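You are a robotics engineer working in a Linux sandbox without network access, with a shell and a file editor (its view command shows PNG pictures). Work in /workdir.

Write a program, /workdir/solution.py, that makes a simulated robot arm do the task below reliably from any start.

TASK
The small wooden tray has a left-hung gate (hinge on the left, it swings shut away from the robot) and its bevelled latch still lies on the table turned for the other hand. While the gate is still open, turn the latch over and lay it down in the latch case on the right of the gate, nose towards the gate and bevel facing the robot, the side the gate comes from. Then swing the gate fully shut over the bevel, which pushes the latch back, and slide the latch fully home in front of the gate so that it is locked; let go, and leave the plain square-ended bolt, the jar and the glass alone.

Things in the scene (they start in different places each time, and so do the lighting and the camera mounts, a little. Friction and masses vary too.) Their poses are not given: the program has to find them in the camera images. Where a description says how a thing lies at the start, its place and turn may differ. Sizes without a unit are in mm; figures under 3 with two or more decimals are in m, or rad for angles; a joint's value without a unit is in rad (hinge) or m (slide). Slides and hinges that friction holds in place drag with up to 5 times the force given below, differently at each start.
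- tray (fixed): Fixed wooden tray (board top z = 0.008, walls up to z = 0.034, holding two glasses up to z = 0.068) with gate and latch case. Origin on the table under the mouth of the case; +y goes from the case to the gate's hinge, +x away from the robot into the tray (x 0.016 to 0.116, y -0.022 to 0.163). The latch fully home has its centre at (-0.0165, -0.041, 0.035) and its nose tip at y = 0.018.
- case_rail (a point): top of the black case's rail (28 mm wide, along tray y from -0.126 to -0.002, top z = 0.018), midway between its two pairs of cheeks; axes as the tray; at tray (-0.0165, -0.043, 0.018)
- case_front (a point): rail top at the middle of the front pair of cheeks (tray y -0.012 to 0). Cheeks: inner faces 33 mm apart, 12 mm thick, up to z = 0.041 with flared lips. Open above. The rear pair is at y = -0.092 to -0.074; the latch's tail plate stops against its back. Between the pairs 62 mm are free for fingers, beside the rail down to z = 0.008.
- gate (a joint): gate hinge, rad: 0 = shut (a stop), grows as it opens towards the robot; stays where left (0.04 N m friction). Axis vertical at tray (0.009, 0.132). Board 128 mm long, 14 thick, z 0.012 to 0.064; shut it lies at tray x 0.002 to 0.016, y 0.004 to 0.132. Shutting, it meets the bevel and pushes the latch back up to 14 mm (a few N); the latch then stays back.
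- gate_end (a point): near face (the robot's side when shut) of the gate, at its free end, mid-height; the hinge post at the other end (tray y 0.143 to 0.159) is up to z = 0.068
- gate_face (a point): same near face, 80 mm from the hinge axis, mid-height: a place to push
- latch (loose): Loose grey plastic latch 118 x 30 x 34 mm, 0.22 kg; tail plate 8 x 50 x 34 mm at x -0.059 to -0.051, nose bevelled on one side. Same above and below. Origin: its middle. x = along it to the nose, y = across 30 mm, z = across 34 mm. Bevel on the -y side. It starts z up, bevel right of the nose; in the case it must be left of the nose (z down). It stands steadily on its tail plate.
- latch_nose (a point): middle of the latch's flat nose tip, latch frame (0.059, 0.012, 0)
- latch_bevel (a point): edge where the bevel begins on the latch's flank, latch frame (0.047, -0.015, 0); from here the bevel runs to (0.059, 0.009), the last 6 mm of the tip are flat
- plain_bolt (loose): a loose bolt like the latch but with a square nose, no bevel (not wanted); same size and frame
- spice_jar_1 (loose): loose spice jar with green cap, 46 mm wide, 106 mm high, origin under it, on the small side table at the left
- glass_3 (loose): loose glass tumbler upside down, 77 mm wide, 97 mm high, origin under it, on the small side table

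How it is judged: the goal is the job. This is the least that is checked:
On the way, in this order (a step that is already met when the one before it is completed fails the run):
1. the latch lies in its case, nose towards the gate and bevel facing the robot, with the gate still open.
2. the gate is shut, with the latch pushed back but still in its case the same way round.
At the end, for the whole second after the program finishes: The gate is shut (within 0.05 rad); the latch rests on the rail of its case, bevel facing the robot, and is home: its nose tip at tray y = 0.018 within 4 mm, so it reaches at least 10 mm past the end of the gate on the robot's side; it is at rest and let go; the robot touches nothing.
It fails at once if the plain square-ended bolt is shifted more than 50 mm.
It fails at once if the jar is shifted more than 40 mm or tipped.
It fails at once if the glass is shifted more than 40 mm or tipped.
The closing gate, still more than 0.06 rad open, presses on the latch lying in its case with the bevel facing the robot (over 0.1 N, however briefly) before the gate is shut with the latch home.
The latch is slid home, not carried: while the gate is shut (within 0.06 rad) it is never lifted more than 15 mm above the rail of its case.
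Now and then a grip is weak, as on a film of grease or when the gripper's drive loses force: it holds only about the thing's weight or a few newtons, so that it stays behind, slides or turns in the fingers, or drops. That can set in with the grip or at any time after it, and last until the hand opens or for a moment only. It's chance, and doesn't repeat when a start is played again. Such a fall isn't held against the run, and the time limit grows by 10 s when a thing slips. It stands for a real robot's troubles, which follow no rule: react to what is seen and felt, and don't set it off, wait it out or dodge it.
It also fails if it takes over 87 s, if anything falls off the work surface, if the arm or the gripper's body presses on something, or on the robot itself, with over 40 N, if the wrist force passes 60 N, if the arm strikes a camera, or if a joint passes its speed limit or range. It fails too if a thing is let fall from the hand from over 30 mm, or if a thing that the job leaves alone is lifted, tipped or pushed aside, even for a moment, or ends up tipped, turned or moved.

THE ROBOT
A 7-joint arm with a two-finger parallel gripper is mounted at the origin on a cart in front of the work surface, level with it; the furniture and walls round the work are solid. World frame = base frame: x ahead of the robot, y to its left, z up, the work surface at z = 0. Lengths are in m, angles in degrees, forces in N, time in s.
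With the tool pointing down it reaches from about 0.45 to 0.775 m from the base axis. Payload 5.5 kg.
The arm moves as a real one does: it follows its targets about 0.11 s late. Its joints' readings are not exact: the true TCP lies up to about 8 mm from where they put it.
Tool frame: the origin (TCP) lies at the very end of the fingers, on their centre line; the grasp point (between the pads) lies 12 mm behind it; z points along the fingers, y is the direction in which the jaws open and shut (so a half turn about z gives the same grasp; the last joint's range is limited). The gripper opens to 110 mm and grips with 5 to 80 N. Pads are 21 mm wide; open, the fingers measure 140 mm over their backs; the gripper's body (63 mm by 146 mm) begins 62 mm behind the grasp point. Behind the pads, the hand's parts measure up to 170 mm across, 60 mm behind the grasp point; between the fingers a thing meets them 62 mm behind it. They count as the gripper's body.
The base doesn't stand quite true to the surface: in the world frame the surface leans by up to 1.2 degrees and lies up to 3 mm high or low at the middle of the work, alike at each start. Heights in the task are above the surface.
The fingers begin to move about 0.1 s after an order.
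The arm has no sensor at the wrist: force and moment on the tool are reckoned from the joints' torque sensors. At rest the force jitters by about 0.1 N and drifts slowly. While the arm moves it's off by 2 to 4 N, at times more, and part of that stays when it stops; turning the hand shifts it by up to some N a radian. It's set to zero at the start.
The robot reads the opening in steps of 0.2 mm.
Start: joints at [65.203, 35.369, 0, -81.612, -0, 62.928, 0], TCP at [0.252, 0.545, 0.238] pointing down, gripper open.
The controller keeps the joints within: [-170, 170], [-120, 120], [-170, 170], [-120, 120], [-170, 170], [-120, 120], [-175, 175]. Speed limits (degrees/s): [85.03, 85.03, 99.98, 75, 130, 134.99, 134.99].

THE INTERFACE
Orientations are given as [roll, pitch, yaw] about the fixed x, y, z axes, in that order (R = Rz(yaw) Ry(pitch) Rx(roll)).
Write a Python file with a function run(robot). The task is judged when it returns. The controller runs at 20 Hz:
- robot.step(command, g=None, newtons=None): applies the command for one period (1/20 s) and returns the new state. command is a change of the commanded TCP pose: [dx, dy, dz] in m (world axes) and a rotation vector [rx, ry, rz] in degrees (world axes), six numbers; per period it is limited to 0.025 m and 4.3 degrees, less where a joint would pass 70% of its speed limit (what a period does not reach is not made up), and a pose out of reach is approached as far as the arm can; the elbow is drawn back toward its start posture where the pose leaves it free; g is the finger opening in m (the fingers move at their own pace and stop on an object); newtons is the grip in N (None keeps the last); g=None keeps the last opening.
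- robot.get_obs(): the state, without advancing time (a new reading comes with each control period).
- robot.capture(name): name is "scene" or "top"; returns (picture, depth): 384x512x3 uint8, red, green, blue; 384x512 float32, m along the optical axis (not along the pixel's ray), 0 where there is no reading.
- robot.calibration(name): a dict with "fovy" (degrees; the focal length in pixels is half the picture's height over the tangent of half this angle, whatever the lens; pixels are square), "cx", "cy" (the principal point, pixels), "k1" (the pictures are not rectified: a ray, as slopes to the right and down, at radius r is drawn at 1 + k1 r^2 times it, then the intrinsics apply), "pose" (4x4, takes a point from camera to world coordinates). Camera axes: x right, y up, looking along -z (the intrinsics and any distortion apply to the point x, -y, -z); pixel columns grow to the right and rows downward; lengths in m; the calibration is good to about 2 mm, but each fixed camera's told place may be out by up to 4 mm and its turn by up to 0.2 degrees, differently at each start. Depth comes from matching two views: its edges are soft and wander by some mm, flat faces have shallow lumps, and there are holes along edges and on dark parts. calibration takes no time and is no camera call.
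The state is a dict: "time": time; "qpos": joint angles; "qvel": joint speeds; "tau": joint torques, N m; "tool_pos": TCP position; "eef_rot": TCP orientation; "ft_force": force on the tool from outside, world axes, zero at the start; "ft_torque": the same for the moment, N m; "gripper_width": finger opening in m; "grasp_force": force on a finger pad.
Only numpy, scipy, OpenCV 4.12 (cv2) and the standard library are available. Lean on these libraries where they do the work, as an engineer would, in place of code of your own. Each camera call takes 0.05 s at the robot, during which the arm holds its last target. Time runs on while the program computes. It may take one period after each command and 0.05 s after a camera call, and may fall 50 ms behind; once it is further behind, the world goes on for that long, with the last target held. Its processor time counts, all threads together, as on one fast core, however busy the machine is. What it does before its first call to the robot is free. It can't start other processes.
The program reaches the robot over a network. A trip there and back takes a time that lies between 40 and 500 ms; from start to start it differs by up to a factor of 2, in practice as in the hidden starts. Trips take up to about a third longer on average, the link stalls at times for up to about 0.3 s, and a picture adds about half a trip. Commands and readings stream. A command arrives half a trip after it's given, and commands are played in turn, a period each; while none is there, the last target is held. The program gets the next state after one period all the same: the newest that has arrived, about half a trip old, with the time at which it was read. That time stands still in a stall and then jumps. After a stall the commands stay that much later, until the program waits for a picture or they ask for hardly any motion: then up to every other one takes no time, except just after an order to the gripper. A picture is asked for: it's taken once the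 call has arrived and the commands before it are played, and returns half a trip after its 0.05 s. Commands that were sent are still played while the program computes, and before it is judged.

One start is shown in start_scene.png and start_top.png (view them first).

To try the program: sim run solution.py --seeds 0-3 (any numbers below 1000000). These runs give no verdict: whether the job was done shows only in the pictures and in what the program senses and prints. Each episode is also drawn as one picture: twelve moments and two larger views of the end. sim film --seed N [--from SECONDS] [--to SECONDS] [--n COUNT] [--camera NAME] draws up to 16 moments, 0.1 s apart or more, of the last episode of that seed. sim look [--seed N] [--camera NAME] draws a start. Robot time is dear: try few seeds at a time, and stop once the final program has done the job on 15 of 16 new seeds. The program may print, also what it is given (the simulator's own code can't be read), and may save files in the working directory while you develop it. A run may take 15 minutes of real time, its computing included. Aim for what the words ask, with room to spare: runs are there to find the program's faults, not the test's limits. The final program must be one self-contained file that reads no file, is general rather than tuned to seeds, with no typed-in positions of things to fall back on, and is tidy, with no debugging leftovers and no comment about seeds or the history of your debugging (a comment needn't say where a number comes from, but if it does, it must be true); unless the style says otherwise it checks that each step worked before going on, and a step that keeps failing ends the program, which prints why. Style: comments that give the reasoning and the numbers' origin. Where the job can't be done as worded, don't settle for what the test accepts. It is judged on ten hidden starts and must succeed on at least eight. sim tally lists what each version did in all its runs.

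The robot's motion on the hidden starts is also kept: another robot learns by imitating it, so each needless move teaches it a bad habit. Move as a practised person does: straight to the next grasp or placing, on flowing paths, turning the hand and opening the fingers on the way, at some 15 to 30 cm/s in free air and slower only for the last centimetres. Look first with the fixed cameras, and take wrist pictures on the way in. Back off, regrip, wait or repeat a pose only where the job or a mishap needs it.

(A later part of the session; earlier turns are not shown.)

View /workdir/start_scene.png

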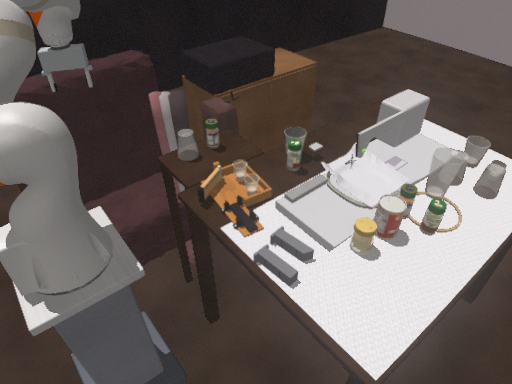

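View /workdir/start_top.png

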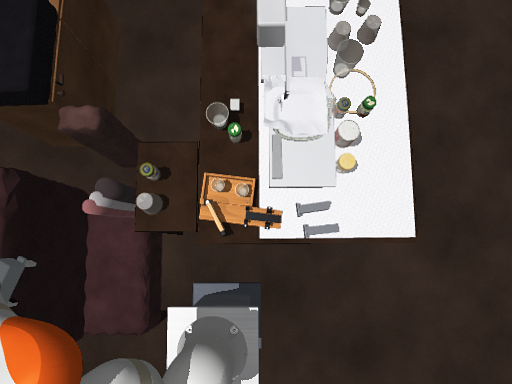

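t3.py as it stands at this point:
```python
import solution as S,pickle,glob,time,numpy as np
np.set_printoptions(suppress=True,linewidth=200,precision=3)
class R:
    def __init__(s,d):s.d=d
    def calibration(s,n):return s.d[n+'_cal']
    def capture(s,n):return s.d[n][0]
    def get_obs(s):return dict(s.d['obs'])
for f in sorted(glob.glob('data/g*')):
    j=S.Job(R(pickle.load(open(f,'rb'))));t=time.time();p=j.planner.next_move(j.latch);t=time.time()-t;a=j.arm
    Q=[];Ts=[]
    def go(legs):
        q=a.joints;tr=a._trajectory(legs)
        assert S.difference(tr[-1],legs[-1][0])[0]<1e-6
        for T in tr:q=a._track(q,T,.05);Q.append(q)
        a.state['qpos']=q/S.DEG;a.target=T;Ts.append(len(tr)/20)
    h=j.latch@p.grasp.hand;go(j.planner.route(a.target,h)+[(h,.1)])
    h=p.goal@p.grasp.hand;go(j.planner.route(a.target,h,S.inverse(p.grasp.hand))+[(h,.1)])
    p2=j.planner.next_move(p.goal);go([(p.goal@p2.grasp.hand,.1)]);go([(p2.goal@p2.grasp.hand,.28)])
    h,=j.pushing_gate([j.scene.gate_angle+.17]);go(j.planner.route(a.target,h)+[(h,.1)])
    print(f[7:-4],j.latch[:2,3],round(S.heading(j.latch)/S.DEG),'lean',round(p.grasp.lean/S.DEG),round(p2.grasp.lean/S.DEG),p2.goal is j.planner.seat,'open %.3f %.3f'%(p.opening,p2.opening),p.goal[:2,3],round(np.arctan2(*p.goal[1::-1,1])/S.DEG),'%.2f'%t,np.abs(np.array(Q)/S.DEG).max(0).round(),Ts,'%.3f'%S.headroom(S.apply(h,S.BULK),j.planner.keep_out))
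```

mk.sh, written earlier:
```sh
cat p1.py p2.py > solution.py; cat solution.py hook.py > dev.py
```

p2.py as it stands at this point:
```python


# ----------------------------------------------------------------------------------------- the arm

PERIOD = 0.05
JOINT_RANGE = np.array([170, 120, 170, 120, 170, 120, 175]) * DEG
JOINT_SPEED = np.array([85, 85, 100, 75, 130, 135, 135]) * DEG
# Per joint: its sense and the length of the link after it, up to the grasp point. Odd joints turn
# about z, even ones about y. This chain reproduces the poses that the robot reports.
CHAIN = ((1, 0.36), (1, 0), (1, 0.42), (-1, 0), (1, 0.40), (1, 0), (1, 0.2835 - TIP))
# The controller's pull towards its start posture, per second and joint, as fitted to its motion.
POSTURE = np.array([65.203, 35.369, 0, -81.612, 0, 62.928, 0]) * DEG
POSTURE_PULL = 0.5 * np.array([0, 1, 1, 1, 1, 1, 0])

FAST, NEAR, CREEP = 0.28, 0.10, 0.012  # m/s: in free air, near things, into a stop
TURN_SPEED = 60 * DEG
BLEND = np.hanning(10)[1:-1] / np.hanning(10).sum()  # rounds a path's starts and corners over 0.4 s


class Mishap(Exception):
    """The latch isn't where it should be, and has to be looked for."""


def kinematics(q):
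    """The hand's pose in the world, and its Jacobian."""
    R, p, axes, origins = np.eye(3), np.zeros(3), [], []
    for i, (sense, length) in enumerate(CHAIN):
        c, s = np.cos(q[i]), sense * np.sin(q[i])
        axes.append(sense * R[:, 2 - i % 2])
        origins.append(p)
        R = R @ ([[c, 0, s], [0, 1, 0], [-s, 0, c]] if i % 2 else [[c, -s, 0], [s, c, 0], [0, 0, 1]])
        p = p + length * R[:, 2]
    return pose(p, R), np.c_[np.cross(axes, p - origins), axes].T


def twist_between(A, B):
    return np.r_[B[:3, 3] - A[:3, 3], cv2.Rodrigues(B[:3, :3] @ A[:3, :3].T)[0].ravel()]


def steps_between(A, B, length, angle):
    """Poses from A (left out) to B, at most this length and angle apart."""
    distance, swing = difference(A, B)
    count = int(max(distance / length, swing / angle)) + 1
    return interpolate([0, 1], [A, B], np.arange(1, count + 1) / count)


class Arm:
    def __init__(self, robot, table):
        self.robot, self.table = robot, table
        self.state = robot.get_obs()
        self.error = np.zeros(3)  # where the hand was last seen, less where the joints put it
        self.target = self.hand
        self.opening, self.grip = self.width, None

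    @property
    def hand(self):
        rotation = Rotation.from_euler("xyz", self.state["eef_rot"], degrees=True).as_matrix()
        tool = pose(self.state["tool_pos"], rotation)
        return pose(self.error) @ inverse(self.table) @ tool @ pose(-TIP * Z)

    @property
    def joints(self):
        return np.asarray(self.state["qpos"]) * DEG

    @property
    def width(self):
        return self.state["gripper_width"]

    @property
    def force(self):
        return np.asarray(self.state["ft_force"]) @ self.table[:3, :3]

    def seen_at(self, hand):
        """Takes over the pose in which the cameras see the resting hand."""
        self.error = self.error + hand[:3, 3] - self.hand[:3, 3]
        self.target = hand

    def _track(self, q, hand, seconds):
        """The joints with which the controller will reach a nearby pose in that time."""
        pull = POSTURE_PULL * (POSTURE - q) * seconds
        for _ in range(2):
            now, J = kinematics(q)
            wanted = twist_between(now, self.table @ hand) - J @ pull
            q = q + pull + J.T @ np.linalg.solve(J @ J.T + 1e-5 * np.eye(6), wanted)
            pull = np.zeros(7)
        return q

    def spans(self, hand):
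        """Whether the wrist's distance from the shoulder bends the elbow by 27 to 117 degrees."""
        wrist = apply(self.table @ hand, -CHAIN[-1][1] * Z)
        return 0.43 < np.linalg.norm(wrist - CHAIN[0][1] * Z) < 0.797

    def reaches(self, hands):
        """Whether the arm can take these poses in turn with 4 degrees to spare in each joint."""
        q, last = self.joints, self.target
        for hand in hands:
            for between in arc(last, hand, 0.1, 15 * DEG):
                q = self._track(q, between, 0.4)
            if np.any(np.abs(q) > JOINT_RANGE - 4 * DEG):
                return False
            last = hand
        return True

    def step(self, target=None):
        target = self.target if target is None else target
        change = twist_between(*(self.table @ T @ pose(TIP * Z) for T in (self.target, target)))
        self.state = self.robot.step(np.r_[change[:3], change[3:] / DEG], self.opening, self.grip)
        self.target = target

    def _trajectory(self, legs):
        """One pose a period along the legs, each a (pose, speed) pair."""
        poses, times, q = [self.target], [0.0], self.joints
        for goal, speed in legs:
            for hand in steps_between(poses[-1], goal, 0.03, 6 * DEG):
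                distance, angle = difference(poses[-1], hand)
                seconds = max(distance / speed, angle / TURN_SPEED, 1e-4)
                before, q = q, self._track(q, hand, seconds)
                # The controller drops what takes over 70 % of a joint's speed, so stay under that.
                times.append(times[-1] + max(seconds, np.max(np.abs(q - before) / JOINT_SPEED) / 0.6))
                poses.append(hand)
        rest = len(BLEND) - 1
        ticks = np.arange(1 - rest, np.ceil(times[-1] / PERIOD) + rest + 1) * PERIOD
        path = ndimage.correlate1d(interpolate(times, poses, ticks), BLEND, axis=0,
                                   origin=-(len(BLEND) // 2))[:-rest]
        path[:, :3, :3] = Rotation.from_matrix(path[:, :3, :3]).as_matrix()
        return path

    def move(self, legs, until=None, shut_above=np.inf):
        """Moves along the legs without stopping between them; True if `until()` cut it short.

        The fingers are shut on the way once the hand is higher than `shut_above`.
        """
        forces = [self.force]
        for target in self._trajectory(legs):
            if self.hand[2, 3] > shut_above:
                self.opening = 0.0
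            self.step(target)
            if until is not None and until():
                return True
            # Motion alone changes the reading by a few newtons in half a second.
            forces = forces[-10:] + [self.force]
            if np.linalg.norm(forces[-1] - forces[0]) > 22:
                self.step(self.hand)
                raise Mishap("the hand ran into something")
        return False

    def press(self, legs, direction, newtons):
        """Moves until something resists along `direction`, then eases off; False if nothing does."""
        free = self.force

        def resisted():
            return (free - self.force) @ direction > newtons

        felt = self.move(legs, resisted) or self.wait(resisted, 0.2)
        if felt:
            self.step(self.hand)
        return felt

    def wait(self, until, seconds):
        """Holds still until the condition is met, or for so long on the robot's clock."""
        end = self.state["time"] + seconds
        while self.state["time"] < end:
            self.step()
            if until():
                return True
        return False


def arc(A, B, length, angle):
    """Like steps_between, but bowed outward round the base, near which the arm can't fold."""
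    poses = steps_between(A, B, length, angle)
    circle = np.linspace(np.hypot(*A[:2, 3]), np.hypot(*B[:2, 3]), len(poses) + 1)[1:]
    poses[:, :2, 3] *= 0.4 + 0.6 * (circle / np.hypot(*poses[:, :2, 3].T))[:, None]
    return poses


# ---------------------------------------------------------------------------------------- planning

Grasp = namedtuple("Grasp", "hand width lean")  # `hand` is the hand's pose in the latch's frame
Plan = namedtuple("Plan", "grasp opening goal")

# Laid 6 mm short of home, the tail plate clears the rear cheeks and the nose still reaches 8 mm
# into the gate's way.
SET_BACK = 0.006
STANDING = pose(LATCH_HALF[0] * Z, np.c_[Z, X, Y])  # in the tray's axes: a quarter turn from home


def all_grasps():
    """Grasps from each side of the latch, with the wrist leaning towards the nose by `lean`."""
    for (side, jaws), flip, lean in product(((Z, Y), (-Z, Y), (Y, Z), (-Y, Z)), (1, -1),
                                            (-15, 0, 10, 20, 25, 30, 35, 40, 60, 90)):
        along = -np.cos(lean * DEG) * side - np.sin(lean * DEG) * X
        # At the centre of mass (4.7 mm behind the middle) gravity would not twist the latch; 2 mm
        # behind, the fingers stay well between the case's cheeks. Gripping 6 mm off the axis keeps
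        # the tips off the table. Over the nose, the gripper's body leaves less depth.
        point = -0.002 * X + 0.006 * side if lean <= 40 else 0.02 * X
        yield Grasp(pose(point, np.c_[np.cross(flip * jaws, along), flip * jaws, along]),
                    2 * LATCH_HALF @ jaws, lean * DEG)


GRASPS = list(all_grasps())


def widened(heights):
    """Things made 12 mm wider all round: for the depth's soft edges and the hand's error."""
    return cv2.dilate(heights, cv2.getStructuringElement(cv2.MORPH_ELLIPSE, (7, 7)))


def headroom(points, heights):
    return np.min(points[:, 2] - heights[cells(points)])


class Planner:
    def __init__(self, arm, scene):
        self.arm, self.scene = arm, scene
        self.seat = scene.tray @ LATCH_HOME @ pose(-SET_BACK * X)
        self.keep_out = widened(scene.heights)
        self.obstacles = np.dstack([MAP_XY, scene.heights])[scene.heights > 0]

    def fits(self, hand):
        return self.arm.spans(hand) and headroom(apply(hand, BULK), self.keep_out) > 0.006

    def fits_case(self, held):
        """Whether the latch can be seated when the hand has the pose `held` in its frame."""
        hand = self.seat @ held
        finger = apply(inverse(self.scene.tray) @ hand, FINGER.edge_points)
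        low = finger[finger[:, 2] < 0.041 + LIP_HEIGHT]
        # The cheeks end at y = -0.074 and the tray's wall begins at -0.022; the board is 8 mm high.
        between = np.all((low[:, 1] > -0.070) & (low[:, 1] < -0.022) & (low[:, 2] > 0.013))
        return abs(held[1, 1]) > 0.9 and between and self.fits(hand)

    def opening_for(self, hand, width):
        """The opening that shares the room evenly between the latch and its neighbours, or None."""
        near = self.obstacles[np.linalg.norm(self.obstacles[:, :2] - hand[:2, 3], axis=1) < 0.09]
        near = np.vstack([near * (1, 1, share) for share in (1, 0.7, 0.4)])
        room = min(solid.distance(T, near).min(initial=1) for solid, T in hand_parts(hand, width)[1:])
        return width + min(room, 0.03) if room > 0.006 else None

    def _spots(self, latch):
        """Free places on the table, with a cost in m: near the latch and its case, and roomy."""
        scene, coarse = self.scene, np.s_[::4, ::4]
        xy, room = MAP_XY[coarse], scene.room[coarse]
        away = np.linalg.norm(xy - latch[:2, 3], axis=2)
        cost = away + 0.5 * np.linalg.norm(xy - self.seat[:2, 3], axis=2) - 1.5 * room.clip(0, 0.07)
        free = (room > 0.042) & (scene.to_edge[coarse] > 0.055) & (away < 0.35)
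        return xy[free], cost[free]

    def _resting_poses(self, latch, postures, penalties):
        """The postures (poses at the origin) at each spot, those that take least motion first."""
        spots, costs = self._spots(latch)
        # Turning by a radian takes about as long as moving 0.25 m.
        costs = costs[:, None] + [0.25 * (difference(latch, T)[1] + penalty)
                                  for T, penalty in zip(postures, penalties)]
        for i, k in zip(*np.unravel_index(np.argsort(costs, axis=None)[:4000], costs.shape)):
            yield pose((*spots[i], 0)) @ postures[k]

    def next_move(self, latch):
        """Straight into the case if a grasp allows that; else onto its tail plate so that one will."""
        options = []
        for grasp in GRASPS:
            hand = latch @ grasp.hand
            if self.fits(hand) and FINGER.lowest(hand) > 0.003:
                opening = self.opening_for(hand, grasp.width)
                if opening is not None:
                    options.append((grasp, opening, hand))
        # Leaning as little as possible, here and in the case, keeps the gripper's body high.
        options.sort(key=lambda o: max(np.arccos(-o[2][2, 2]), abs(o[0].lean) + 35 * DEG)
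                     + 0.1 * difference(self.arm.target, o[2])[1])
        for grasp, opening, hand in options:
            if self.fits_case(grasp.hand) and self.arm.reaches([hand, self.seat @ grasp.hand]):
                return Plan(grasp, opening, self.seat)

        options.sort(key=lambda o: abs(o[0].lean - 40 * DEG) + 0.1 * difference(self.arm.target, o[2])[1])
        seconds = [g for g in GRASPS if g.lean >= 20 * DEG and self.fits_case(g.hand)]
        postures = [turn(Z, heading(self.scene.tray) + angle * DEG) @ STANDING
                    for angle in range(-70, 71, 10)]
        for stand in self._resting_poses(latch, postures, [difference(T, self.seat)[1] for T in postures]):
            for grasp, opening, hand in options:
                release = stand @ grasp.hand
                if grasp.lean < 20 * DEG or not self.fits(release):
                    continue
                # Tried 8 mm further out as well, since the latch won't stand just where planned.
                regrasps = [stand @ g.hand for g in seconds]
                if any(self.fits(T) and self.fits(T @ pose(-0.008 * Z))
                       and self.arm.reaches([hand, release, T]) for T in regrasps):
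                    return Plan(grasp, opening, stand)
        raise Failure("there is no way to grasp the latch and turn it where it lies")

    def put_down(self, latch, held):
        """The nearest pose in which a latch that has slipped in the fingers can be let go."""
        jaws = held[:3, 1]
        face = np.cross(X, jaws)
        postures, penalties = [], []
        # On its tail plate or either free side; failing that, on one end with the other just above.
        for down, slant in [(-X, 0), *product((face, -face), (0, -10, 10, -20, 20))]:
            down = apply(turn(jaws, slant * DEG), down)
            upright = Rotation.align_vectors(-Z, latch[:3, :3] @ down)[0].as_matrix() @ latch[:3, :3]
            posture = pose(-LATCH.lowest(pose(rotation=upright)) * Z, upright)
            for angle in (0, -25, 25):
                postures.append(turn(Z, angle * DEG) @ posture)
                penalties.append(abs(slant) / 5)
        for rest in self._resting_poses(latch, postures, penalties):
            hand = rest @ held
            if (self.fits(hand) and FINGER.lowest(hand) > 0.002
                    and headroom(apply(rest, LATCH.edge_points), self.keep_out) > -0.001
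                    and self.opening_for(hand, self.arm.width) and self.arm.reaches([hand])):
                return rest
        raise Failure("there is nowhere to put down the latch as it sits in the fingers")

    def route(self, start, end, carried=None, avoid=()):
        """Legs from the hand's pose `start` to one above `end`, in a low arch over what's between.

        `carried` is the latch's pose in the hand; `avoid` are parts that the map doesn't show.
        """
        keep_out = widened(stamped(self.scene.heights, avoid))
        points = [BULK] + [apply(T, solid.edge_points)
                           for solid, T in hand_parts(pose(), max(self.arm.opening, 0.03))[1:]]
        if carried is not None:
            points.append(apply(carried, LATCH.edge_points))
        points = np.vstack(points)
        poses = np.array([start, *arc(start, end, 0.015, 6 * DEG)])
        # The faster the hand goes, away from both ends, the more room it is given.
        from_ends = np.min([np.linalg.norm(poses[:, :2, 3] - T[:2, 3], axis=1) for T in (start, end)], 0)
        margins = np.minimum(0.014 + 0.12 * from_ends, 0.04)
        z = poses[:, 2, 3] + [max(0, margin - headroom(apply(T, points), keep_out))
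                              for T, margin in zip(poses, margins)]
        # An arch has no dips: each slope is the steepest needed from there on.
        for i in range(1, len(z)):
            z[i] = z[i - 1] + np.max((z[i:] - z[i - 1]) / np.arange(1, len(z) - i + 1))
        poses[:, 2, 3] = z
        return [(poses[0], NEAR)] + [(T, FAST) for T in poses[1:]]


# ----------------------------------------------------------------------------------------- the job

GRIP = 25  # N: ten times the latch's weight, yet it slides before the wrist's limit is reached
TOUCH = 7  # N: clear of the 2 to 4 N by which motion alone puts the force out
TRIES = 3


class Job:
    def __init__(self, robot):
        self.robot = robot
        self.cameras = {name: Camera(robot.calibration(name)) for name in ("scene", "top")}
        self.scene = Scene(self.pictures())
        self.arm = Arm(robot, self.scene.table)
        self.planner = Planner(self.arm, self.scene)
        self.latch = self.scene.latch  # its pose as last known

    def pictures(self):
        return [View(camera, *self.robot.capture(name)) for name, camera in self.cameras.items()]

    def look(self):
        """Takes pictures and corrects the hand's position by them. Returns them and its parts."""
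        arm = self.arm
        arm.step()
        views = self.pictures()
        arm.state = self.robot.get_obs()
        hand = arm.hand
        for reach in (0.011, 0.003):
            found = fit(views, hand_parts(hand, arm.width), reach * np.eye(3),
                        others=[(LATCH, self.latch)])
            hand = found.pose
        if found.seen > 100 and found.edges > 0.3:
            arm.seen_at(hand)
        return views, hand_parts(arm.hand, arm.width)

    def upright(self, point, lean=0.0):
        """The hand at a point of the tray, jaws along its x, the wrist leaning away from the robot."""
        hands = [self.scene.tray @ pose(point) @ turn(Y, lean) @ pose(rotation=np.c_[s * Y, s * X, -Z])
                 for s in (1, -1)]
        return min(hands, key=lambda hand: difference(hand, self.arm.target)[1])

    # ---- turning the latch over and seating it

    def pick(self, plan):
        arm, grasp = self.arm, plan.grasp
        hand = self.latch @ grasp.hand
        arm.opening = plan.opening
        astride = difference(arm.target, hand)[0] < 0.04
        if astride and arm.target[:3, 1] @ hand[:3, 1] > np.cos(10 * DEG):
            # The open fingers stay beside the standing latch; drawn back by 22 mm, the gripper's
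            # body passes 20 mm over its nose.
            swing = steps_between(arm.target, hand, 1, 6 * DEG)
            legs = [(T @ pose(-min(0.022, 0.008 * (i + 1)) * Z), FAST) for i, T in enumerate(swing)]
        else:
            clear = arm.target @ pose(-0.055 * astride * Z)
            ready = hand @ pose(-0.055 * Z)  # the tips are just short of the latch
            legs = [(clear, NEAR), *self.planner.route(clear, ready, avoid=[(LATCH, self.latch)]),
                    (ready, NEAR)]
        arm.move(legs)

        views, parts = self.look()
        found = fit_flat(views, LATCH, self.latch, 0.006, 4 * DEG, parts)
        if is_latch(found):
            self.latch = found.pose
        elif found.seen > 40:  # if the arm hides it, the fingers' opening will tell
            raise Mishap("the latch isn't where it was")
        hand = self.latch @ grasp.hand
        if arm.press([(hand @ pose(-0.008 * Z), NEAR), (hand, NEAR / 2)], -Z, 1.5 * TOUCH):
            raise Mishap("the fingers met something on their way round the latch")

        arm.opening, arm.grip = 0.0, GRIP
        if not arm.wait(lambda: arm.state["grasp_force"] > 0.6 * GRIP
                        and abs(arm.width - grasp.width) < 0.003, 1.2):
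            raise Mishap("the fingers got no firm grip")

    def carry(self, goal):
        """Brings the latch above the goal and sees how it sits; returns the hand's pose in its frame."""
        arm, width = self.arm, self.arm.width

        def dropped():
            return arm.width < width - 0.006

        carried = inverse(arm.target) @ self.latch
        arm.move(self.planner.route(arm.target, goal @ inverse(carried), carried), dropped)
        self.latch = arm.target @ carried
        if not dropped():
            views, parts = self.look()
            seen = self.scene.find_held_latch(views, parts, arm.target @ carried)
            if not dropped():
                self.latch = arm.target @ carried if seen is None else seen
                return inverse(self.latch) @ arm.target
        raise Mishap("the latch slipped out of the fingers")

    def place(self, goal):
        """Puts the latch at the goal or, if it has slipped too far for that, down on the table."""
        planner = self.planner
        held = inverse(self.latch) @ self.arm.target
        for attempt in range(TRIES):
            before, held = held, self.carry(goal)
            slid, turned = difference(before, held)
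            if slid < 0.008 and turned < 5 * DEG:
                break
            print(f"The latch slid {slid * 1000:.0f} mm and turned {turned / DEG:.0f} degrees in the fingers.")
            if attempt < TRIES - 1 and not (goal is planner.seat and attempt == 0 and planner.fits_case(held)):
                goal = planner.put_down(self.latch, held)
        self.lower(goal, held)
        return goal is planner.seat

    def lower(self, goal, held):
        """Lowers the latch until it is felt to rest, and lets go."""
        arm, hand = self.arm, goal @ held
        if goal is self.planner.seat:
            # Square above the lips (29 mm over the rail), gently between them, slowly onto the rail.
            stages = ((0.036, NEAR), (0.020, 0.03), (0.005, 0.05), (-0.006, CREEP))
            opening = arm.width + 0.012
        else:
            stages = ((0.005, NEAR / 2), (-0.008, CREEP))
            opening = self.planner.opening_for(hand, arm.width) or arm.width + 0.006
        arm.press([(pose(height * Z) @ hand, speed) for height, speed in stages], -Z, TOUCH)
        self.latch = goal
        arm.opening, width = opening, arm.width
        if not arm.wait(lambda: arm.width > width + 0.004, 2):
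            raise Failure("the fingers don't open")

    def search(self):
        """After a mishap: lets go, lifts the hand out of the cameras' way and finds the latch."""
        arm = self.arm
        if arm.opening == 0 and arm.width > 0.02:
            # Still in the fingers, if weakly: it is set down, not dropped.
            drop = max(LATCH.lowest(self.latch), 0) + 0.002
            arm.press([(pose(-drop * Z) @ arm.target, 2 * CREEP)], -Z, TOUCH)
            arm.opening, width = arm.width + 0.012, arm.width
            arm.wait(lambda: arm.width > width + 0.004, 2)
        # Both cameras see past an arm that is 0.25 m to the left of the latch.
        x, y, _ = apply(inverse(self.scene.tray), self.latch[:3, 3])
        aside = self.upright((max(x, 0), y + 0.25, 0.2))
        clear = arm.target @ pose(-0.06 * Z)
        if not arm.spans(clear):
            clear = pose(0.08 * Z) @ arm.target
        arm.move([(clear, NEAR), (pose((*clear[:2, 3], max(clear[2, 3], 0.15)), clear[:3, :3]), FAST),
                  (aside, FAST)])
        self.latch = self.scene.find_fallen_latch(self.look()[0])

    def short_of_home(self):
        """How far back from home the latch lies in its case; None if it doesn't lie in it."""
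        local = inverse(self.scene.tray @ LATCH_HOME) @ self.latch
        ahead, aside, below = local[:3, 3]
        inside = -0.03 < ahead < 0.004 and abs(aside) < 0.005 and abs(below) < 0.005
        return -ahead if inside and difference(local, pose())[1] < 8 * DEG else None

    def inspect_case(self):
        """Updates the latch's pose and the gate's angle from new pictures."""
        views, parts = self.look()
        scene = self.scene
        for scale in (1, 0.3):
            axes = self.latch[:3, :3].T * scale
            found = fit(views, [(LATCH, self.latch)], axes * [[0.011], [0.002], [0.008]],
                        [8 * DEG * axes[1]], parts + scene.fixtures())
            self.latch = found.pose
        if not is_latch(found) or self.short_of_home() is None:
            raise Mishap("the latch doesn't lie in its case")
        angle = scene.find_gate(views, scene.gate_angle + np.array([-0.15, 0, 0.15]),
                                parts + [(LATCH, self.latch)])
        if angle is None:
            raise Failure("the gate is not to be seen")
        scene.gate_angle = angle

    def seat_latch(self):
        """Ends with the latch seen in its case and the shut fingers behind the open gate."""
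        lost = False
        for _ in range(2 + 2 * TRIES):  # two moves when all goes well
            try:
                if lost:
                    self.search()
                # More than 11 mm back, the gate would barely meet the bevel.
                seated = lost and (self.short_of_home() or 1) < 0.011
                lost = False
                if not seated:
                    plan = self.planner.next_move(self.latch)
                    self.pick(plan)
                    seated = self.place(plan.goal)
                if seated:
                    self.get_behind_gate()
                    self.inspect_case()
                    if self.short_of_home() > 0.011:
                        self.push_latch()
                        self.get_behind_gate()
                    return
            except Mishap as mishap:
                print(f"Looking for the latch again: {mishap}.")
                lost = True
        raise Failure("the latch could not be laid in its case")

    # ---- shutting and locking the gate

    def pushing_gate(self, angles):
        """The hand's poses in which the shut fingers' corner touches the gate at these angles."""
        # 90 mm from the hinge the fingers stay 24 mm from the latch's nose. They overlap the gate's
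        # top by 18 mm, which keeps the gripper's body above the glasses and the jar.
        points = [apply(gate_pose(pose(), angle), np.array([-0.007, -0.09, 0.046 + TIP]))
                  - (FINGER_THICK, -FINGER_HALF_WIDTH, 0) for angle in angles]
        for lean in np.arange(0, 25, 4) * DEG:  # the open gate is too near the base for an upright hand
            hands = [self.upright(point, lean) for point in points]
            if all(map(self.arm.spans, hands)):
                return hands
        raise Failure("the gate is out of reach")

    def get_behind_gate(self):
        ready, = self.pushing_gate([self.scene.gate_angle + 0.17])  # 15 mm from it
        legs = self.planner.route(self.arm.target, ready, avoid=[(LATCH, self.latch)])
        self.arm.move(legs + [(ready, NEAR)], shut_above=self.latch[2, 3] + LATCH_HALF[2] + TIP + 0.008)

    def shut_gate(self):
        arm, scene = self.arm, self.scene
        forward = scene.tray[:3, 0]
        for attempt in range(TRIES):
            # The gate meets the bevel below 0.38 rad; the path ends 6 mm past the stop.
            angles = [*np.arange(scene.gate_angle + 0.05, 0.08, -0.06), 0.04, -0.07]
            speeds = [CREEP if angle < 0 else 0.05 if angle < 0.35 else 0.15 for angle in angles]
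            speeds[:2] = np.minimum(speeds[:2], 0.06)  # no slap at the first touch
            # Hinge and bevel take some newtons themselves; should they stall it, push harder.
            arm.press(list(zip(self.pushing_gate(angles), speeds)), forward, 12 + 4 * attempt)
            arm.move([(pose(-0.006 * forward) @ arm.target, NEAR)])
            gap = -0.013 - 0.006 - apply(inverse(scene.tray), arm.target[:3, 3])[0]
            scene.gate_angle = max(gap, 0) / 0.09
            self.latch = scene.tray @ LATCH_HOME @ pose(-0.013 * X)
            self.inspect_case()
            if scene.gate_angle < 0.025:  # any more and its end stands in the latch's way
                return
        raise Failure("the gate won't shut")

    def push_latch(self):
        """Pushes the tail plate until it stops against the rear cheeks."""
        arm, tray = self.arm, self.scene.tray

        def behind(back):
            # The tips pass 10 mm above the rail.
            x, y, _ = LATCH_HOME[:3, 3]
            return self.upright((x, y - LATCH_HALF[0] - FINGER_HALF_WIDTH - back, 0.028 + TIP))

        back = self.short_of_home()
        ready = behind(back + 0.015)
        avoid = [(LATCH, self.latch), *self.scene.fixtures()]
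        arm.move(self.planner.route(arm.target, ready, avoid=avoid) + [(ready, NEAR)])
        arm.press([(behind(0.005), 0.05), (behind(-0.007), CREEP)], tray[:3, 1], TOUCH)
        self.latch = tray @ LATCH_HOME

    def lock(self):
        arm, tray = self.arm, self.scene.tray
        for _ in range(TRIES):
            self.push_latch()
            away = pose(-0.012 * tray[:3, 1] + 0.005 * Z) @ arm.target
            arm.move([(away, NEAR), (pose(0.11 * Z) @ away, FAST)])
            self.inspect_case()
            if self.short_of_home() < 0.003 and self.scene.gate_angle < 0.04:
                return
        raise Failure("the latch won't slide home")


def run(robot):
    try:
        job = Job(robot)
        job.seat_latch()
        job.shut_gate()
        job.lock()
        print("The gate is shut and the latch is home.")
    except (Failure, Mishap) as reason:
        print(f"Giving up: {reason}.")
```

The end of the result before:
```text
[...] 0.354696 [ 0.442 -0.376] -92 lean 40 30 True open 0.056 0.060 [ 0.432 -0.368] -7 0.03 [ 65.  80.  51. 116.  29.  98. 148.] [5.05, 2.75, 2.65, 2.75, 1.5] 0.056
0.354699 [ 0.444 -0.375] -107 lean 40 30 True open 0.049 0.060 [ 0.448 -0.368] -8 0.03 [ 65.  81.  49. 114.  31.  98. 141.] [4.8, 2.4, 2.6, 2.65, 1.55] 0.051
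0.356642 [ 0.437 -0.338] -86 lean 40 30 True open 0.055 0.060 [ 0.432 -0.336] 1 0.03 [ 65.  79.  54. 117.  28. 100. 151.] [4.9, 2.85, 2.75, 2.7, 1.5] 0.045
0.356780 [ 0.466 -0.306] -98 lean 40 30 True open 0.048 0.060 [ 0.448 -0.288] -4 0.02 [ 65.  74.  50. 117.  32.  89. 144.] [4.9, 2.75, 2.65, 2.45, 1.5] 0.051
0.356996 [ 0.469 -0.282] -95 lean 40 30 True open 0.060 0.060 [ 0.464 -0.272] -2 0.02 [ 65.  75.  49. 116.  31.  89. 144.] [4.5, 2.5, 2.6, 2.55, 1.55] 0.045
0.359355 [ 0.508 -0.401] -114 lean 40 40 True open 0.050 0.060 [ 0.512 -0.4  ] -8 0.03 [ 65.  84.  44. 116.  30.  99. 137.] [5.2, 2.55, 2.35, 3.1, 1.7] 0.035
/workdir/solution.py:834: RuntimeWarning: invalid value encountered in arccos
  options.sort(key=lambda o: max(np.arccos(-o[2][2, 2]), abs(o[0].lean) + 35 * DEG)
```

```bash
cd /workdir; cat > ed.py <<'E'
def rep(f,a,b):
    s=open(f).read();assert s.count(a)==1,(s.count(a),a);open(f,'w').write(s.replace(a,b))
E
python3 - <<'E'
from ed import rep
rep('p2.py',"max(np.arccos(-o[2][2, 2]), abs","max(tilt(o[2]), abs")
rep('p2.py',"def widened(",'''def tilt(hand):
    """The fingers' angle from pointing straight down."""
    return np.arctan2(np.hypot(*hand[:2, 2]), -hand[2, 2])


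def widened(''')
rep('p2.py',"        return abs(held[1, 1]) > 0.9 and between and self.fits(hand)","""        # Tilted by 30 degrees, the gripper's body passes 10 mm over the glasses in the tray.
        return abs(held[1, 1]) > 0.9 and between and tilt(hand) < 33 * DEG and self.fits(hand)""")
E
sh mk.sh; OMP_NUM_THREADS=1 python3 t3.py | cut -c1-90; sim run dev.py --seeds 0
```

```text
0.325959 [ 0.49  -0.395] -90 lean 40 30 True open 0.060 0.060 [ 0.496 -0.384] -11 0.03 [ 6
0.328632 [ 0.454 -0.306] -106 lean 40 30 True open 0.049 0.060 [ 0.448 -0.288] -8 0.02 [ 6
0.331043 [ 0.52 -0.38] -114 lean 40 30 True open 0.043 0.060 [ 0.496 -0.368] -13 0.02 [ 65
0.335050 [ 0.437 -0.309] -93 lean 40 30 True open 0.060 0.060 [ 0.432 -0.304] -8 0.02 [ 65
0.336604 [ 0.494 -0.396] -107 lean 40 30 True open 0.046 0.048 [ 0.496 -0.384] -16 0.02 [ 
0.337737 [ 0.502 -0.426] -85 lean 35 30 True open 0.060 0.060 [ 0.496 -0.416] -16 0.02 [ 6
0.341085 [ 0.491 -0.318] -95 lean 40 30 True open 0.060 0.060 [ 0.496 -0.32 ] -7 0.02 [ 65
0.343176 [ 0.522 -0.392] -107 lean 40 30 True open 0.043 0.050 [ 0.512 -0.384] -13 0.02 [ 
0.349648 [ 0.437 -0.307] -91 lean 40 30 True open 0.055 0.051 [ 0.448 -0.272] -3 0.02 [ 65
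0.354465 [ 0.517 -0.349] -91 lean 40 30 True open 0.047 0.055 [ 0.512 -0.352] -3 0.02 [ 65
0.354696 [ 0.442 -0.376] -92 lean 40 30 True open 0.056 0.060 [ 0.432 -0.368] -7 0.02 [ 65
0.354699 [ 0.444 -0.375] -107 lean 40 30 True open 0.049 0.060 [ 0.448 -0.368] -8 0.02 [ 6
0.356642 [ 0.437 -0.338] -86 lean 40 30 True open 0.055 0.060 [ 0.432 -0.336] 1 0.02 [ 65.
0.356780 [ 0.466 -0.306] -98 lean 40 30 True open 0.048 0.060 [ 0.448 -0.288] -4 0.02 [ 65
0.356996 [ 0.469 -0.282] -95 lean 40 30 True open 0.060 0.060 [ 0.464 -0.272] -2 0.02 [ 65
0.359355 [ 0.508 -0.401] -114 lean 40 30 True open 0.050 0.060 [ 0.512 -0.4  ] -18 0.02 [ 
seed 0: ran (26.34 s, 0.98 s of it while the program computed)
  peaks (forces smoothed over 0.04 s; joint_speed as a share of its limit): {'wrist_N': 41.6, 'joint_speed': 0.61}
  printed:
    0.0 plan [ 445.1 -372.9   17. ] lean 40 open 0.05 goal [ 448. -368.   59.] 0.02
    6.8 press False short of end 0.0 dF [-0.5  0.9 -0. ]
    7.0 picked err [-0.1  6.2 -2.8] q=0.77/0.63/167 w 0.0299
    9.4 held err [-2.7  2.7  0.2] [-0.8  0.   1. ] [0.  0.1 0. ] q=0.53/0.84/233 0.05
    10.7 press True short of end 8.7 dF [-0.2  5.5 26.4]
    10.9 plan [ 448. -368.   59.] lean 30 open 0.06 goal [ 483.8 -145.5   35. ] 0.02
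    14.7 press False short of end 0.1 dF [-0.8 -0.7 -0.6]
    15.0 picked err [ 1.9  2.5 -4.4] q=0.74/0.65/126 w 0.0299
    17.8 held err [-1.6  2.1 -0.2] [-2.6  0.  -1.3] [-0.  1.  0.] q=0.65/0.70/208 0.05
    20.1 press True short of end 4.2 dF [-2.8 11.7 38.3]
    22.1 case err [-0.7  1.5  1.9] [-5.4  0.5  2.2] [ 0.   0.3 -0. ] gate 1.006 q=0.66/0.71/299
    24.8 press True short of end 2.7 dF [-24.3   3.6  20.1]
    Giving up: the hand ran into something.
    log 0.354699
seed 0 drawn, picture: /workdir/pics/film_18_0.png
1 run
```

View /workdir/pics/film_18_0.png

```bash
cd /workdir; cat > lg.py <<'E'
import pickle,sys,numpy as np
np.set_printoptions(suppress=True,linewidth=200,precision=1)
L=pickle.load(open('data/r_%s.pkl'%sys.argv[1],'rb'))
c=np.array([0.251657,0.544703,0.23751])
R=[tuple(map(float,a.split('-'))) for a in sys.argv[2:]]
for o,cm,g in L['log']:
    c=c+cm[:3]
    if any(a<=o['time']<=b for a,b in R):print('%.2f'%o['time'],o['tool_pos']*1e3,(c-o['tool_pos'])*1e3,'F',o['ft_force'],'%.1f %.1f'%(o['gripper_width']*1e3,o['grasp_force']))
E
python3 lg.py 0.354699 6.7-7.2 9.7-11.2 18.4-20.5 22.3-26
```

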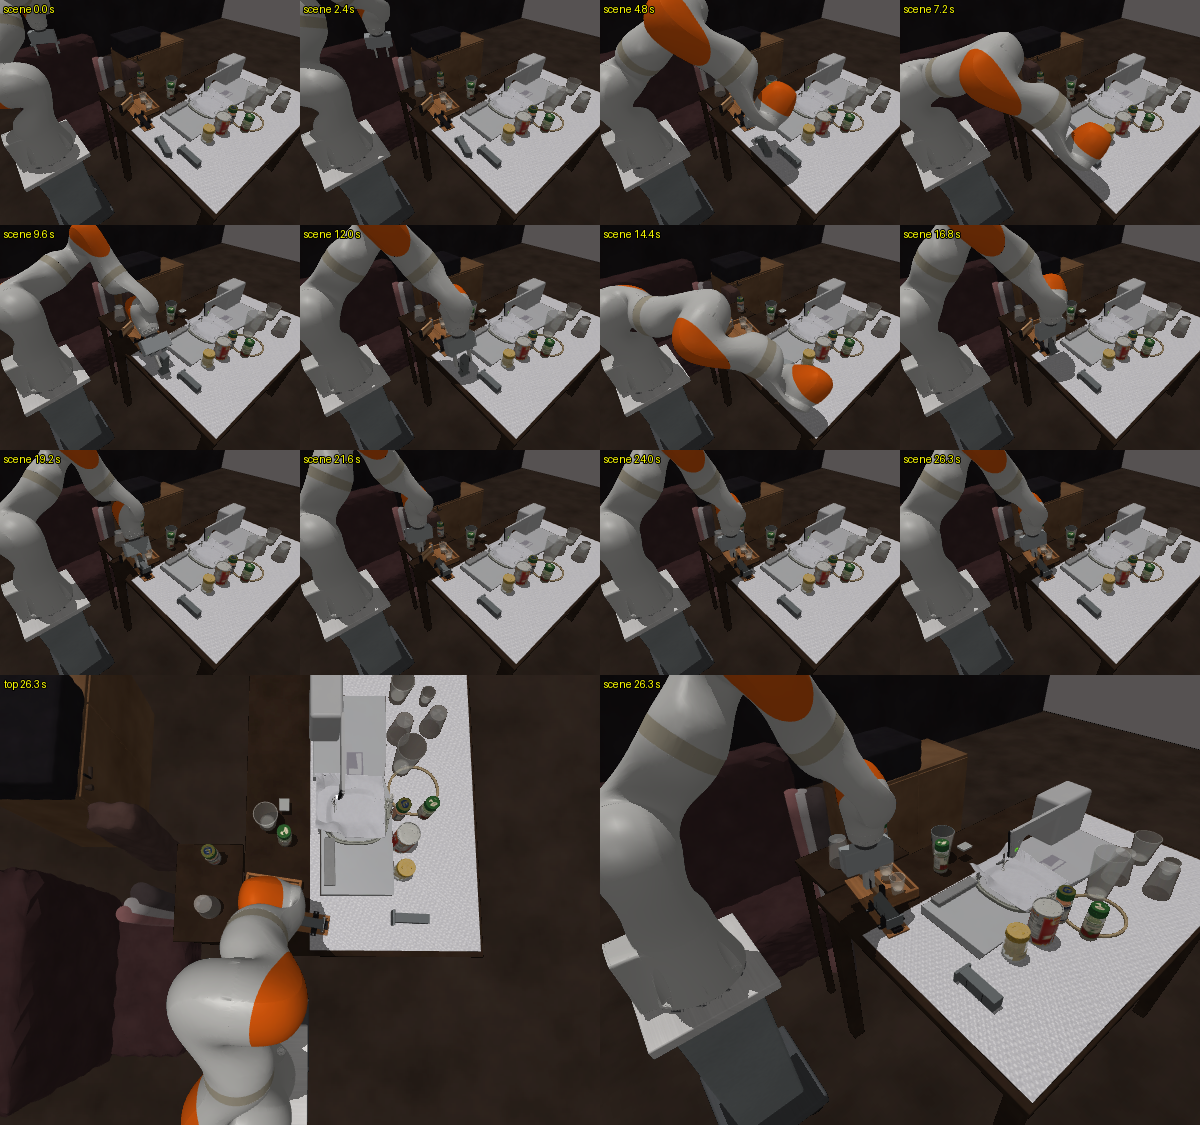

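```text
6.72 [ 445.6 -369.1   18.6] [ 0.  0. -0.] F [-2.3 -0.3  5.3] 50.4 0.0
6.77 [ 445.6 -369.1   18.6] [ 0.  0. -0.] F [-2.5 -0.4  5.3] 50.4 0.0
6.83 [ 445.6 -369.1   18.6] [ 0.  0. -0.] F [-2.5 -0.3  5.4] 50.4 0.0
6.88 [ 445.6 -369.1   18.6] [0. 0. 0.] F [-2.6 -0.3  5.3] 50.4 0.0
6.92 [ 445.6 -369.1   18.6] [0. 0. 0.] F [-2.6 -0.3  5.4] 50.4 0.0
6.97 [ 445.6 -369.1   18.6] [-0.  0.  0.] F [-2.7 -0.3  5.4] 41.4 0.0
7.02 [ 445.6 -369.1   18.6] [ 0.  0. -0.] F [-3.  -0.2  5.1] 29.9 24.8
7.07 [ 445.6 -369.1   18.6] [0.  0.  0.1] F [-2.8 -0.7  5. ] 29.9 24.8
7.12 [ 445.6 -369.1   18.6] [-0.  -0.   0.7] F [-2.8 -0.7  4.8] 29.9 24.8
7.17 [ 445.6 -369.1   18.6] [-0.   0.   2.1] F [-2.3 -0.5  3.7] 29.9 24.8
9.80 [ 446.6 -377.1   68. ] [ 0. -0.  0.] F [-3.4 -3.8 -9.7] 29.9 24.8
9.85 [ 446.6 -377.1   68. ] [ 0.1  0.  -0.2] F [-3.4 -3.8 -9.5] 29.9 24.8
9.90 [ 446.6 -377.1   68. ] [ 0.3  0.2 -0.9] F [-3.6 -3.9 -9.2] 29.9 24.8
9.95 [ 446.7 -377.1   67.8] [ 0.5  0.4 -1.9] F [-3.5 -4.3 -8.8] 29.9 24.8
10.00 [ 446.8 -377.    67.5] [ 0.8  0.7 -3.3] F [-4.1 -4.6 -8.9] 29.9 24.8
10.05 [ 446.9 -376.8   66.7] [ 1.   1.  -4.5] F [-4.3 -2.9 -8.5] 29.9 24.8
10.10 [ 447.2 -376.6   65.5] [ 1.2  1.1 -5.4] F [-3.2 -2.7 -7.1] 29.9 24.8
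10.15 [ 447.6 -376.2   64. ] [ 1.2  1.1 -5.5] F [-2.5 -2.9 -7.9] 29.9 24.8
10.21 [ 448.1 -375.8   61.8] [ 0.9  0.8 -4.7] F [-4.  -3.8 -9.5] 29.9 24.8
10.25 [ 448.4 -375.4   60.2] [ 0.7  0.6 -4.1] F [-3.3 -3.5 -9.2] 29.9 24.8
10.30 [ 448.7 -375.1   58.6] [ 0.5  0.4 -3.2] F [-2.8 -3.3 -8.9] 29.9 24.8
10.35 [ 448.9 -374.9   57.2] [ 0.3  0.1 -2.5] F [-3.8 -3.6 -8.8] 29.9 24.8
10.40 [ 449.1 -374.8   56.2] [ 0.1  0.  -2.1] F [-3.3 -2.5 -9. ] 29.9 24.8
10.45 [ 449.2 -374.7   55.4] [ 0.1 -0.  -1.8] F [-3.5 -2.4 -9.4] 29.9 24.8
10.50 [ 449.2 -374.7   54.7] [ 0.  -0.1 -1.8] F [-3.6 -2.4 -9. ] 29.9 24.8
10.56 [ 449.2 -374.7   54. ] [ 0.  -0.1 -1.6] F [-3.7 -2.8 -8.8] 29.9 24.8
10.60 [ 449.2 -374.7   53.5] [ 0.  -0.1 -1.7] F [-3.4 -3.1 -8.5] 29.9 24.8
10.65 [ 449.2 -374.7   52.9] [ 0.  -0.1 -1.7] F [-3.9 -3.4 -1.7] 29.9 24.8
10.71 [ 449.1 -375.    52.7] [0.1 0.2 0.3] F [-3.6  1.6 16.7] 29.9 24.9
10.75 [ 449.2 -375.2   52.6] [0.  0.4 0.4] F [-5.4  4.9 25.1] 29.9 24.9
10.81 [ 449.2 -375.1   52.8] [0.  0.3 0.2] F [-4.4 -0.8  2.7] 29.9 24.9
10.85 [ 449.3 -374.9   52.9] [-0.   0.1  0.1] F [-3.5 -3.4 -3.7] 29.9 24.9
10.91 [ 449.2 -374.8   52.9] [-0.   0.   0.1] F [-3.6 -2.8 -5.7] 41.5 0.0
10.95 [ 449.2 -374.8   52.9] [-0.   0.1  0.1] F [-3.6 -2.8 -5.9] 52.1 0.0
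11.00 [ 449.2 -374.8   53. ] [0.  0.3 0.3] F [-3.5 -2.8 -6.2] 57.2 0.0
11.06 [ 449.2 -374.7   53. ] [0.1 0.9 0.8] F [-3.6 -2.9 -6.2] 59.0 0.0
11.10 [ 449.2 -374.5   53. ] [0.3 1.9 1.7] F [-4.  -3.4 -7.3] 59.6 0.0
11.15 [ 449.2 -374.1   53.2] [0.5 3.  3. ] F [-4.1 -3.2 -7.9] 59.8 0.0
18.44 [ 479.8 -155.3   78.8] [ 1.8  1.2 -5.8] F [-3.  -2.1 -5.2] 29.9 25.0
18.50 [ 480.4 -155.    77.2] [ 2.1  1.5 -7.1] F [-3.7 -1.7 -5.2] 29.9 25.0
18.54 [ 480.9 -154.7   75.4] [ 2.2  1.5 -8.1] F [-2.9 -0.7 -5.6] 29.9 25.0
18.59 [ 481.7 -154.1   72.9] [ 1.8  1.2 -7.8] F [-3.2 -1.2 -7. ] 29.9 25.0
18.64 [ 482.4 -153.6   70.1] [ 1.2  0.8 -6.8] F [-3.3 -0.6 -7.1] 29.9 25.0
18.69 [ 482.9 -153.2   67.6] [ 0.7  0.4 -5.8] F [-3.4 -1.  -7.2] 29.9 25.0
18.74 [ 483.3 -152.9   65.4] [ 0.4  0.1 -5.1] F [-3.8 -1.  -7.7] 29.9 25.0
18.79 [ 483.5 -152.8   63.5] [ 0.2  0.  -4.7] F [-2.9 -0.7 -7.3] 29.9 25.0
18.84 [ 483.6 -152.8   61.8] [ 0.1 -0.  -4.5] F [-3.  -1.5 -7.2] 29.9 25.0
18.89 [ 483.6 -152.7   60.3] [ 0.1 -0.1 -4.5] F [-1.8 -2.4 -6.7] 29.9 25.0
18.94 [ 483.7 -152.7   58.8] [ 0.1 -0.1 -4.6] F [-2.4 -1.7 -7.4] 29.9 25.0
18.99 [ 483.7 -152.7   57.3] [ 0.1 -0.1 -4.8] F [-3.2 -1.6 -7.5] 29.9 25.0
19.04 [ 483.7 -152.7   55.7] [ 0.1 -0.1 -5.2] F [-2.2 -2.1 -6.8] 29.9 25.0
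19.09 [ 483.8 -152.8   54.1] [ 0.1 -0.1 -5.7] F [-2.4 -1.4 -6.7] 29.9 25.0
19.14 [ 483.8 -152.8   52.4] [ 0.1 -0.1 -6.3] F [-3.3 -1.  -6.9] 29.9 25.0
19.19 [ 483.8 -152.8   50.4] [ 0.1 -0.1 -6.7] F [-4.4 -0.5 -7.1] 29.9 25.0
19.25 [ 483.9 -152.8   47.9] [ 0.1 -0.1 -6.6] F [-2.7 -0.8 -6.6] 29.9 25.0
19.29 [ 483.9 -152.8   46. ] [ 0.1 -0.1 -6.8] F [-3.7 -0.9 -7.7] 29.9 25.0
19.34 [ 484.1 -152.8   43.8] [-0.1 -0.1 -6.2] F [-0.9 -2.8 -6.5] 29.9 25.0
19.39 [ 484.3 -152.8   41.6] [-0.3 -0.1 -5.3] F [ 0.9 -2.1 -6.2] 29.9 25.0
19.44 [ 484.4 -152.8   39.6] [-0.3 -0.1 -4.2] F [ 1.5 -2.1 -6.4] 29.9 25.0
19.49 [ 484.4 -152.8   37.9] [-0.3 -0.1 -3.3] F [ 1.7 -1.6 -5.9] 29.9 25.0
19.54 [ 484.4 -152.8   36.6] [-0.4 -0.1 -2.6] F [ 2.6 -1.2 -5.5] 29.9 25.0
19.59 [ 484.4 -152.8   35.6] [-0.4 -0.1 -2.2] F [ 2.1 -0.7 -5.5] 29.9 25.0
19.64 [ 484.5 -152.8   34.8] [-0.4 -0.1 -2. ] F [ 1.6 -1.  -4.8] 29.9 25.0
19.69 [ 484.5 -152.8   34.1] [-0.4 -0.1 -1.9] F [ 1.4 -1.9 -4.4] 29.9 25.0
19.75 [ 484.5 -152.8   33.4] [-0.4 -0.1 -1.8] F [ 1.3 -1.5 -5. ] 29.9 25.0
19.79 [ 484.5 -152.8   32.9] [-0.4 -0.1 -1.9] F [ 1.1 -2.  -5.1] 29.9 25.0
19.84 [ 484.5 -152.8   32.3] [-0.4 -0.1 -1.9] F [ 1.1 -1.8 -5.6] 29.9 25.0
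19.90 [ 484.5 -152.8   31.6] [-0.4 -0.1 -1.8] F [ 1.5 -1.8 -5.3] 29.9 25.0
19.95 [ 484.5 -152.8   31. ] [-0.4 -0.1 -1.8] F [ 1.  -2.  -5.2] 29.9 25.0
19.99 [ 484.5 -152.8   30.5] [-0.4 -0.1 -1.9] F [ 1.7 -1.7 -4.6] 29.9 25.0
20.05 [ 484.6 -152.8   29.8] [-0.4 -0.1 -1.8] F [-0.5  3.1  7.9] 29.9 25.0
20.09 [ 484.5 -152.9   29.6] [0.  0.  0.3] F [-5.1 10.3 31.3] 29.9 25.0
20.14 [ 484.5 -152.9   29.4] [0.1 0.1 0.5] F [-7.9 13.8 43.9] 29.9 25.1
20.19 [ 484.6 -153.    29.6] [0.  0.1 0.3] F [-4.5  0.7  5.8] 29.9 25.0
20.24 [ 484.6 -152.9   29.7] [0.  0.1 0.2] F [-3.3 -1.3 -4.9] 29.9 25.0
20.30 [ 484.6 -152.9   29.8] [-0.   0.   0.1] F [-3.3 -0.8 -4.3] 37.4 0.0
20.34 [ 484.6 -152.8   29.9] [-0.  -0.   0.2] F [-3.2 -1.  -4.3] 40.0 0.0
20.40 [ 484.6 -152.8   29.9] [-0.  -0.   0.7] F [-3.2 -1.2 -4.4] 41.4 0.0
20.45 [ 484.6 -152.9   30. ] [-0.   0.   2.1] F [-2.9 -1.1 -5. ] 41.7 0.0
20.49 [ 484.6 -152.8   30.2] [-0.   0.   4.3] F [-2.6 -1.2 -5.5] 41.7 0.0
22.49 [432.1  25.3  46.8] [ 0.  -0.1 -0. ] F [-3.1  0.9 -0.4] 0.4 0.0
22.55 [432.1  25.3  46.8] [ 0.1 -0.4 -0.1] F [-3.   0.8 -0.5] 0.4 0.0
22.59 [432.1  25.3  46.8] [ 0.3 -1.2 -0.2] F [-3.1  0.9 -0.3] 0.4 0.0
22.65 [432.2  25.1  46.8] [ 0.5 -2.5 -0.4] F [-2.9  0.7 -0.7] 0.4 0.0
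22.69 [432.2  24.7  46.7] [ 1.  -4.2 -0.7] F [-2.9  1.  -0.8] 0.4 0.0
22.74 [432.5  23.8  46.5] [ 1.3 -5.9 -0.9] F [-2.4  1.2 -0.4] 0.4 0.0
22.79 [432.9  22.3  46.2] [ 1.7 -7.4 -1. ] F [-2.2  2.3  0.1] 0.4 0.0
22.84 [433.4  20.2  45.9] [ 2.3 -8.7 -0.9] F [-3.6  1.2  0.8] 0.4 0.0
22.89 [434.   17.7  45.6] [  3.3 -10.3  -0.7] F [-2.9  1.6 -0. ] 0.4 0.0
22.94 [434.8  14.8  45.2] [  4.7 -12.2  -0.4] F [-3.2  1.1 -0.1] 0.4 0.0
22.99 [435.9  11.3  45. ] [  6.5 -14.2  -0.2] F [-3.9  0.3  0.4] 0.4 0.0
23.05 [437.8   6.5  44.9] [  8.1 -15.4   0. ] F [-6.3  2.3  1.1] 0.4 0.8
23.09 [439.5   2.5  44.8] [ 10.6 -17.4   0.2] F [-6.4  1.6  0.5] 0.4 0.9
23.15 [442.9  -3.8  44.8] [ 11.8 -16.7   0.2] F [-6.5  2.1 -1.4] 0.4 0.9
23.19 [446.   -8.7  44.9] [ 13.6 -16.9   0.3] F [-8.1  2.4 -0.2] 0.4 0.9
23.24 [450.1 -14.4  45. ] [ 13.9 -15.3   0.3] F [-6.2  0.6  0.2] 0.4 0.9
23.29 [454.6 -20.   45. ] [ 13.4 -13.1   0.3] F [-5.4  1.2  0.3] 0.4 0.9
23.34 [459.1 -24.9  45.1] [ 12.1 -10.6   0.3] F [-5.5  0.2 -0.1] 0.4 0.9
23.39 [463.4 -29.1  45.2] [10.4 -8.2  0.2] F [-5.3 -0.6  0.2] 0.4 0.8
23.45 [467.9 -33.   45.3] [ 8.2 -5.8  0.2] F [-5.1  0.5  0.8] 0.4 0.8
23.49 [470.6 -35.1  45.4] [ 7.7 -4.9  0.2] F [-4.6  0.3  1.1] 0.4 0.8
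23.54 [473.3 -37.   45.4] [ 7.2 -4.1  0.1] F [-4.2 -0.4  0.6] 0.4 0.7
23.60 [476.1 -38.8  45.4] [ 6.6 -3.4  0.1] F [-4.6 -0.9 -0.8] 0.4 0.7
23.64 [478.  -39.9  45.5] [ 7.  -3.4  0.2] F [-5.8 -0.9  0.8] 0.4 0.7
23.69 [480.3 -41.1  45.5] [ 7.1 -3.2  0.2] F [-6.4 -0.8  1.5] 0.4 0.8
23.74 [482.5 -42.2  45.5] [ 7.1 -3.   0.2] F [-5.4  0.4 -0.6] 0.4 1.4
23.79 [484.8 -43.2  45.6] [ 7.2 -2.7  0.2] F [-7.6  0.5  1.3] 0.4 2.5
23.84 [486.9 -44.2  45.6] [ 7.2 -2.5  0.2] F [-7.  -1.   0.4] 0.4 1.6
23.90 [489.6 -45.3  45.6] [ 6.4 -2.   0.2] F [-7.2 -0.9 -0. ] 0.4 1.5
23.94 [491.6 -46.   45.7] [ 5.9 -1.7  0.2] F [-5.1  0.8 -0.6] 0.4 0.8
23.99 [493.7 -46.7  45.7] [ 4.9 -1.3  0.1] F [-5.  -1.1 -1. ] 0.4 0.9
24.05 [495.8 -47.4  45.7] [ 3.6 -0.9  0.1] F [-3.9 -0.6 -1.7] 0.4 0.7
24.09 [497.1 -47.7  45.8] [ 3.  -0.7  0.1] F [-3.8 -1.3 -1. ] 0.4 0.7
24.15 [498.4 -48.1  45.8] [ 2.2 -0.4  0.1] F [-4.1 -0.1  0. ] 0.4 0.7
24.19 [499.1 -48.3  45.8] [ 2.1 -0.4  0.1] F [-4.4 -1.1  0.3] 0.4 0.7
24.24 [499.8 -48.4  45.8] [ 2.  -0.3  0.1] F [-3.8 -0.9  0. ] 0.4 0.7
24.30 [500.5 -48.6  45.8] [ 1.9 -0.3  0.1] F [-4.7 -1.2 -0.3] 0.4 0.7
24.34 [501.  -48.7  45.8] [ 1.9 -0.3  0.1] F [-4.2 -1.7  0.3] 0.4 0.7
24.40 [501.7 -48.8  45.9] [ 1.8 -0.3  0.1] F [-4.8 -1.3  0.6] 0.4 0.7
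24.44 [502.2 -48.9  45.9] [ 1.9 -0.3  0.1] F [-5.4 -1.5  0.8] 0.4 0.7
24.49 [502.8 -49.1  45.9] [ 1.9 -0.3  0.1] F [-5.9 -0.4  0.1] 0.4 0.7
24.55 [503.5 -49.2  45.9] [ 1.8 -0.3  0.1] F [-5.4  0.7  0.1] 0.4 0.7
24.59 [504.  -49.3  45.9] [ 1.9 -0.3  0.1] F [-5.   0.6  0.5] 0.4 0.7
24.64 [504.6 -49.4  45.9] [ 1.9 -0.3  0.1] F [-5.8 -0.1  0.6] 0.4 0.7
24.69 [504.8 -49.5  45.9] [ 2.1 -0.3  0.1] F [-15.    2.    7.8] 0.4 5.2
24.74 [504.9 -49.5  45.8] [ 2.4 -0.4  0.2] F [-21.9   2.9  14.1] 0.4 8.6
24.79 [505.  -49.6  45.8] [-0.1  0.   0. ] F [-27.5   4.5  19.8] 0.4 11.5
24.84 [505.  -49.6  45.8] [-0.3  0.1  0. ] F [-29.7   4.7  23.5] 0.4 13.1
24.89 [504.8 -49.5  45.8] [-0.5  0.   0. ] F [-18.5   3.8  13.7] 0.4 7.0
24.94 [504.7 -49.4  45.8] [-1.3  0.1 -0. ] F [-10.2   2.7   5.5] 0.4 3.1
24.99 [504.5 -49.4  45.8] [ 0.1 -0.  -0. ] F [-4.1  1.1  0.1] 0.4 0.4
```

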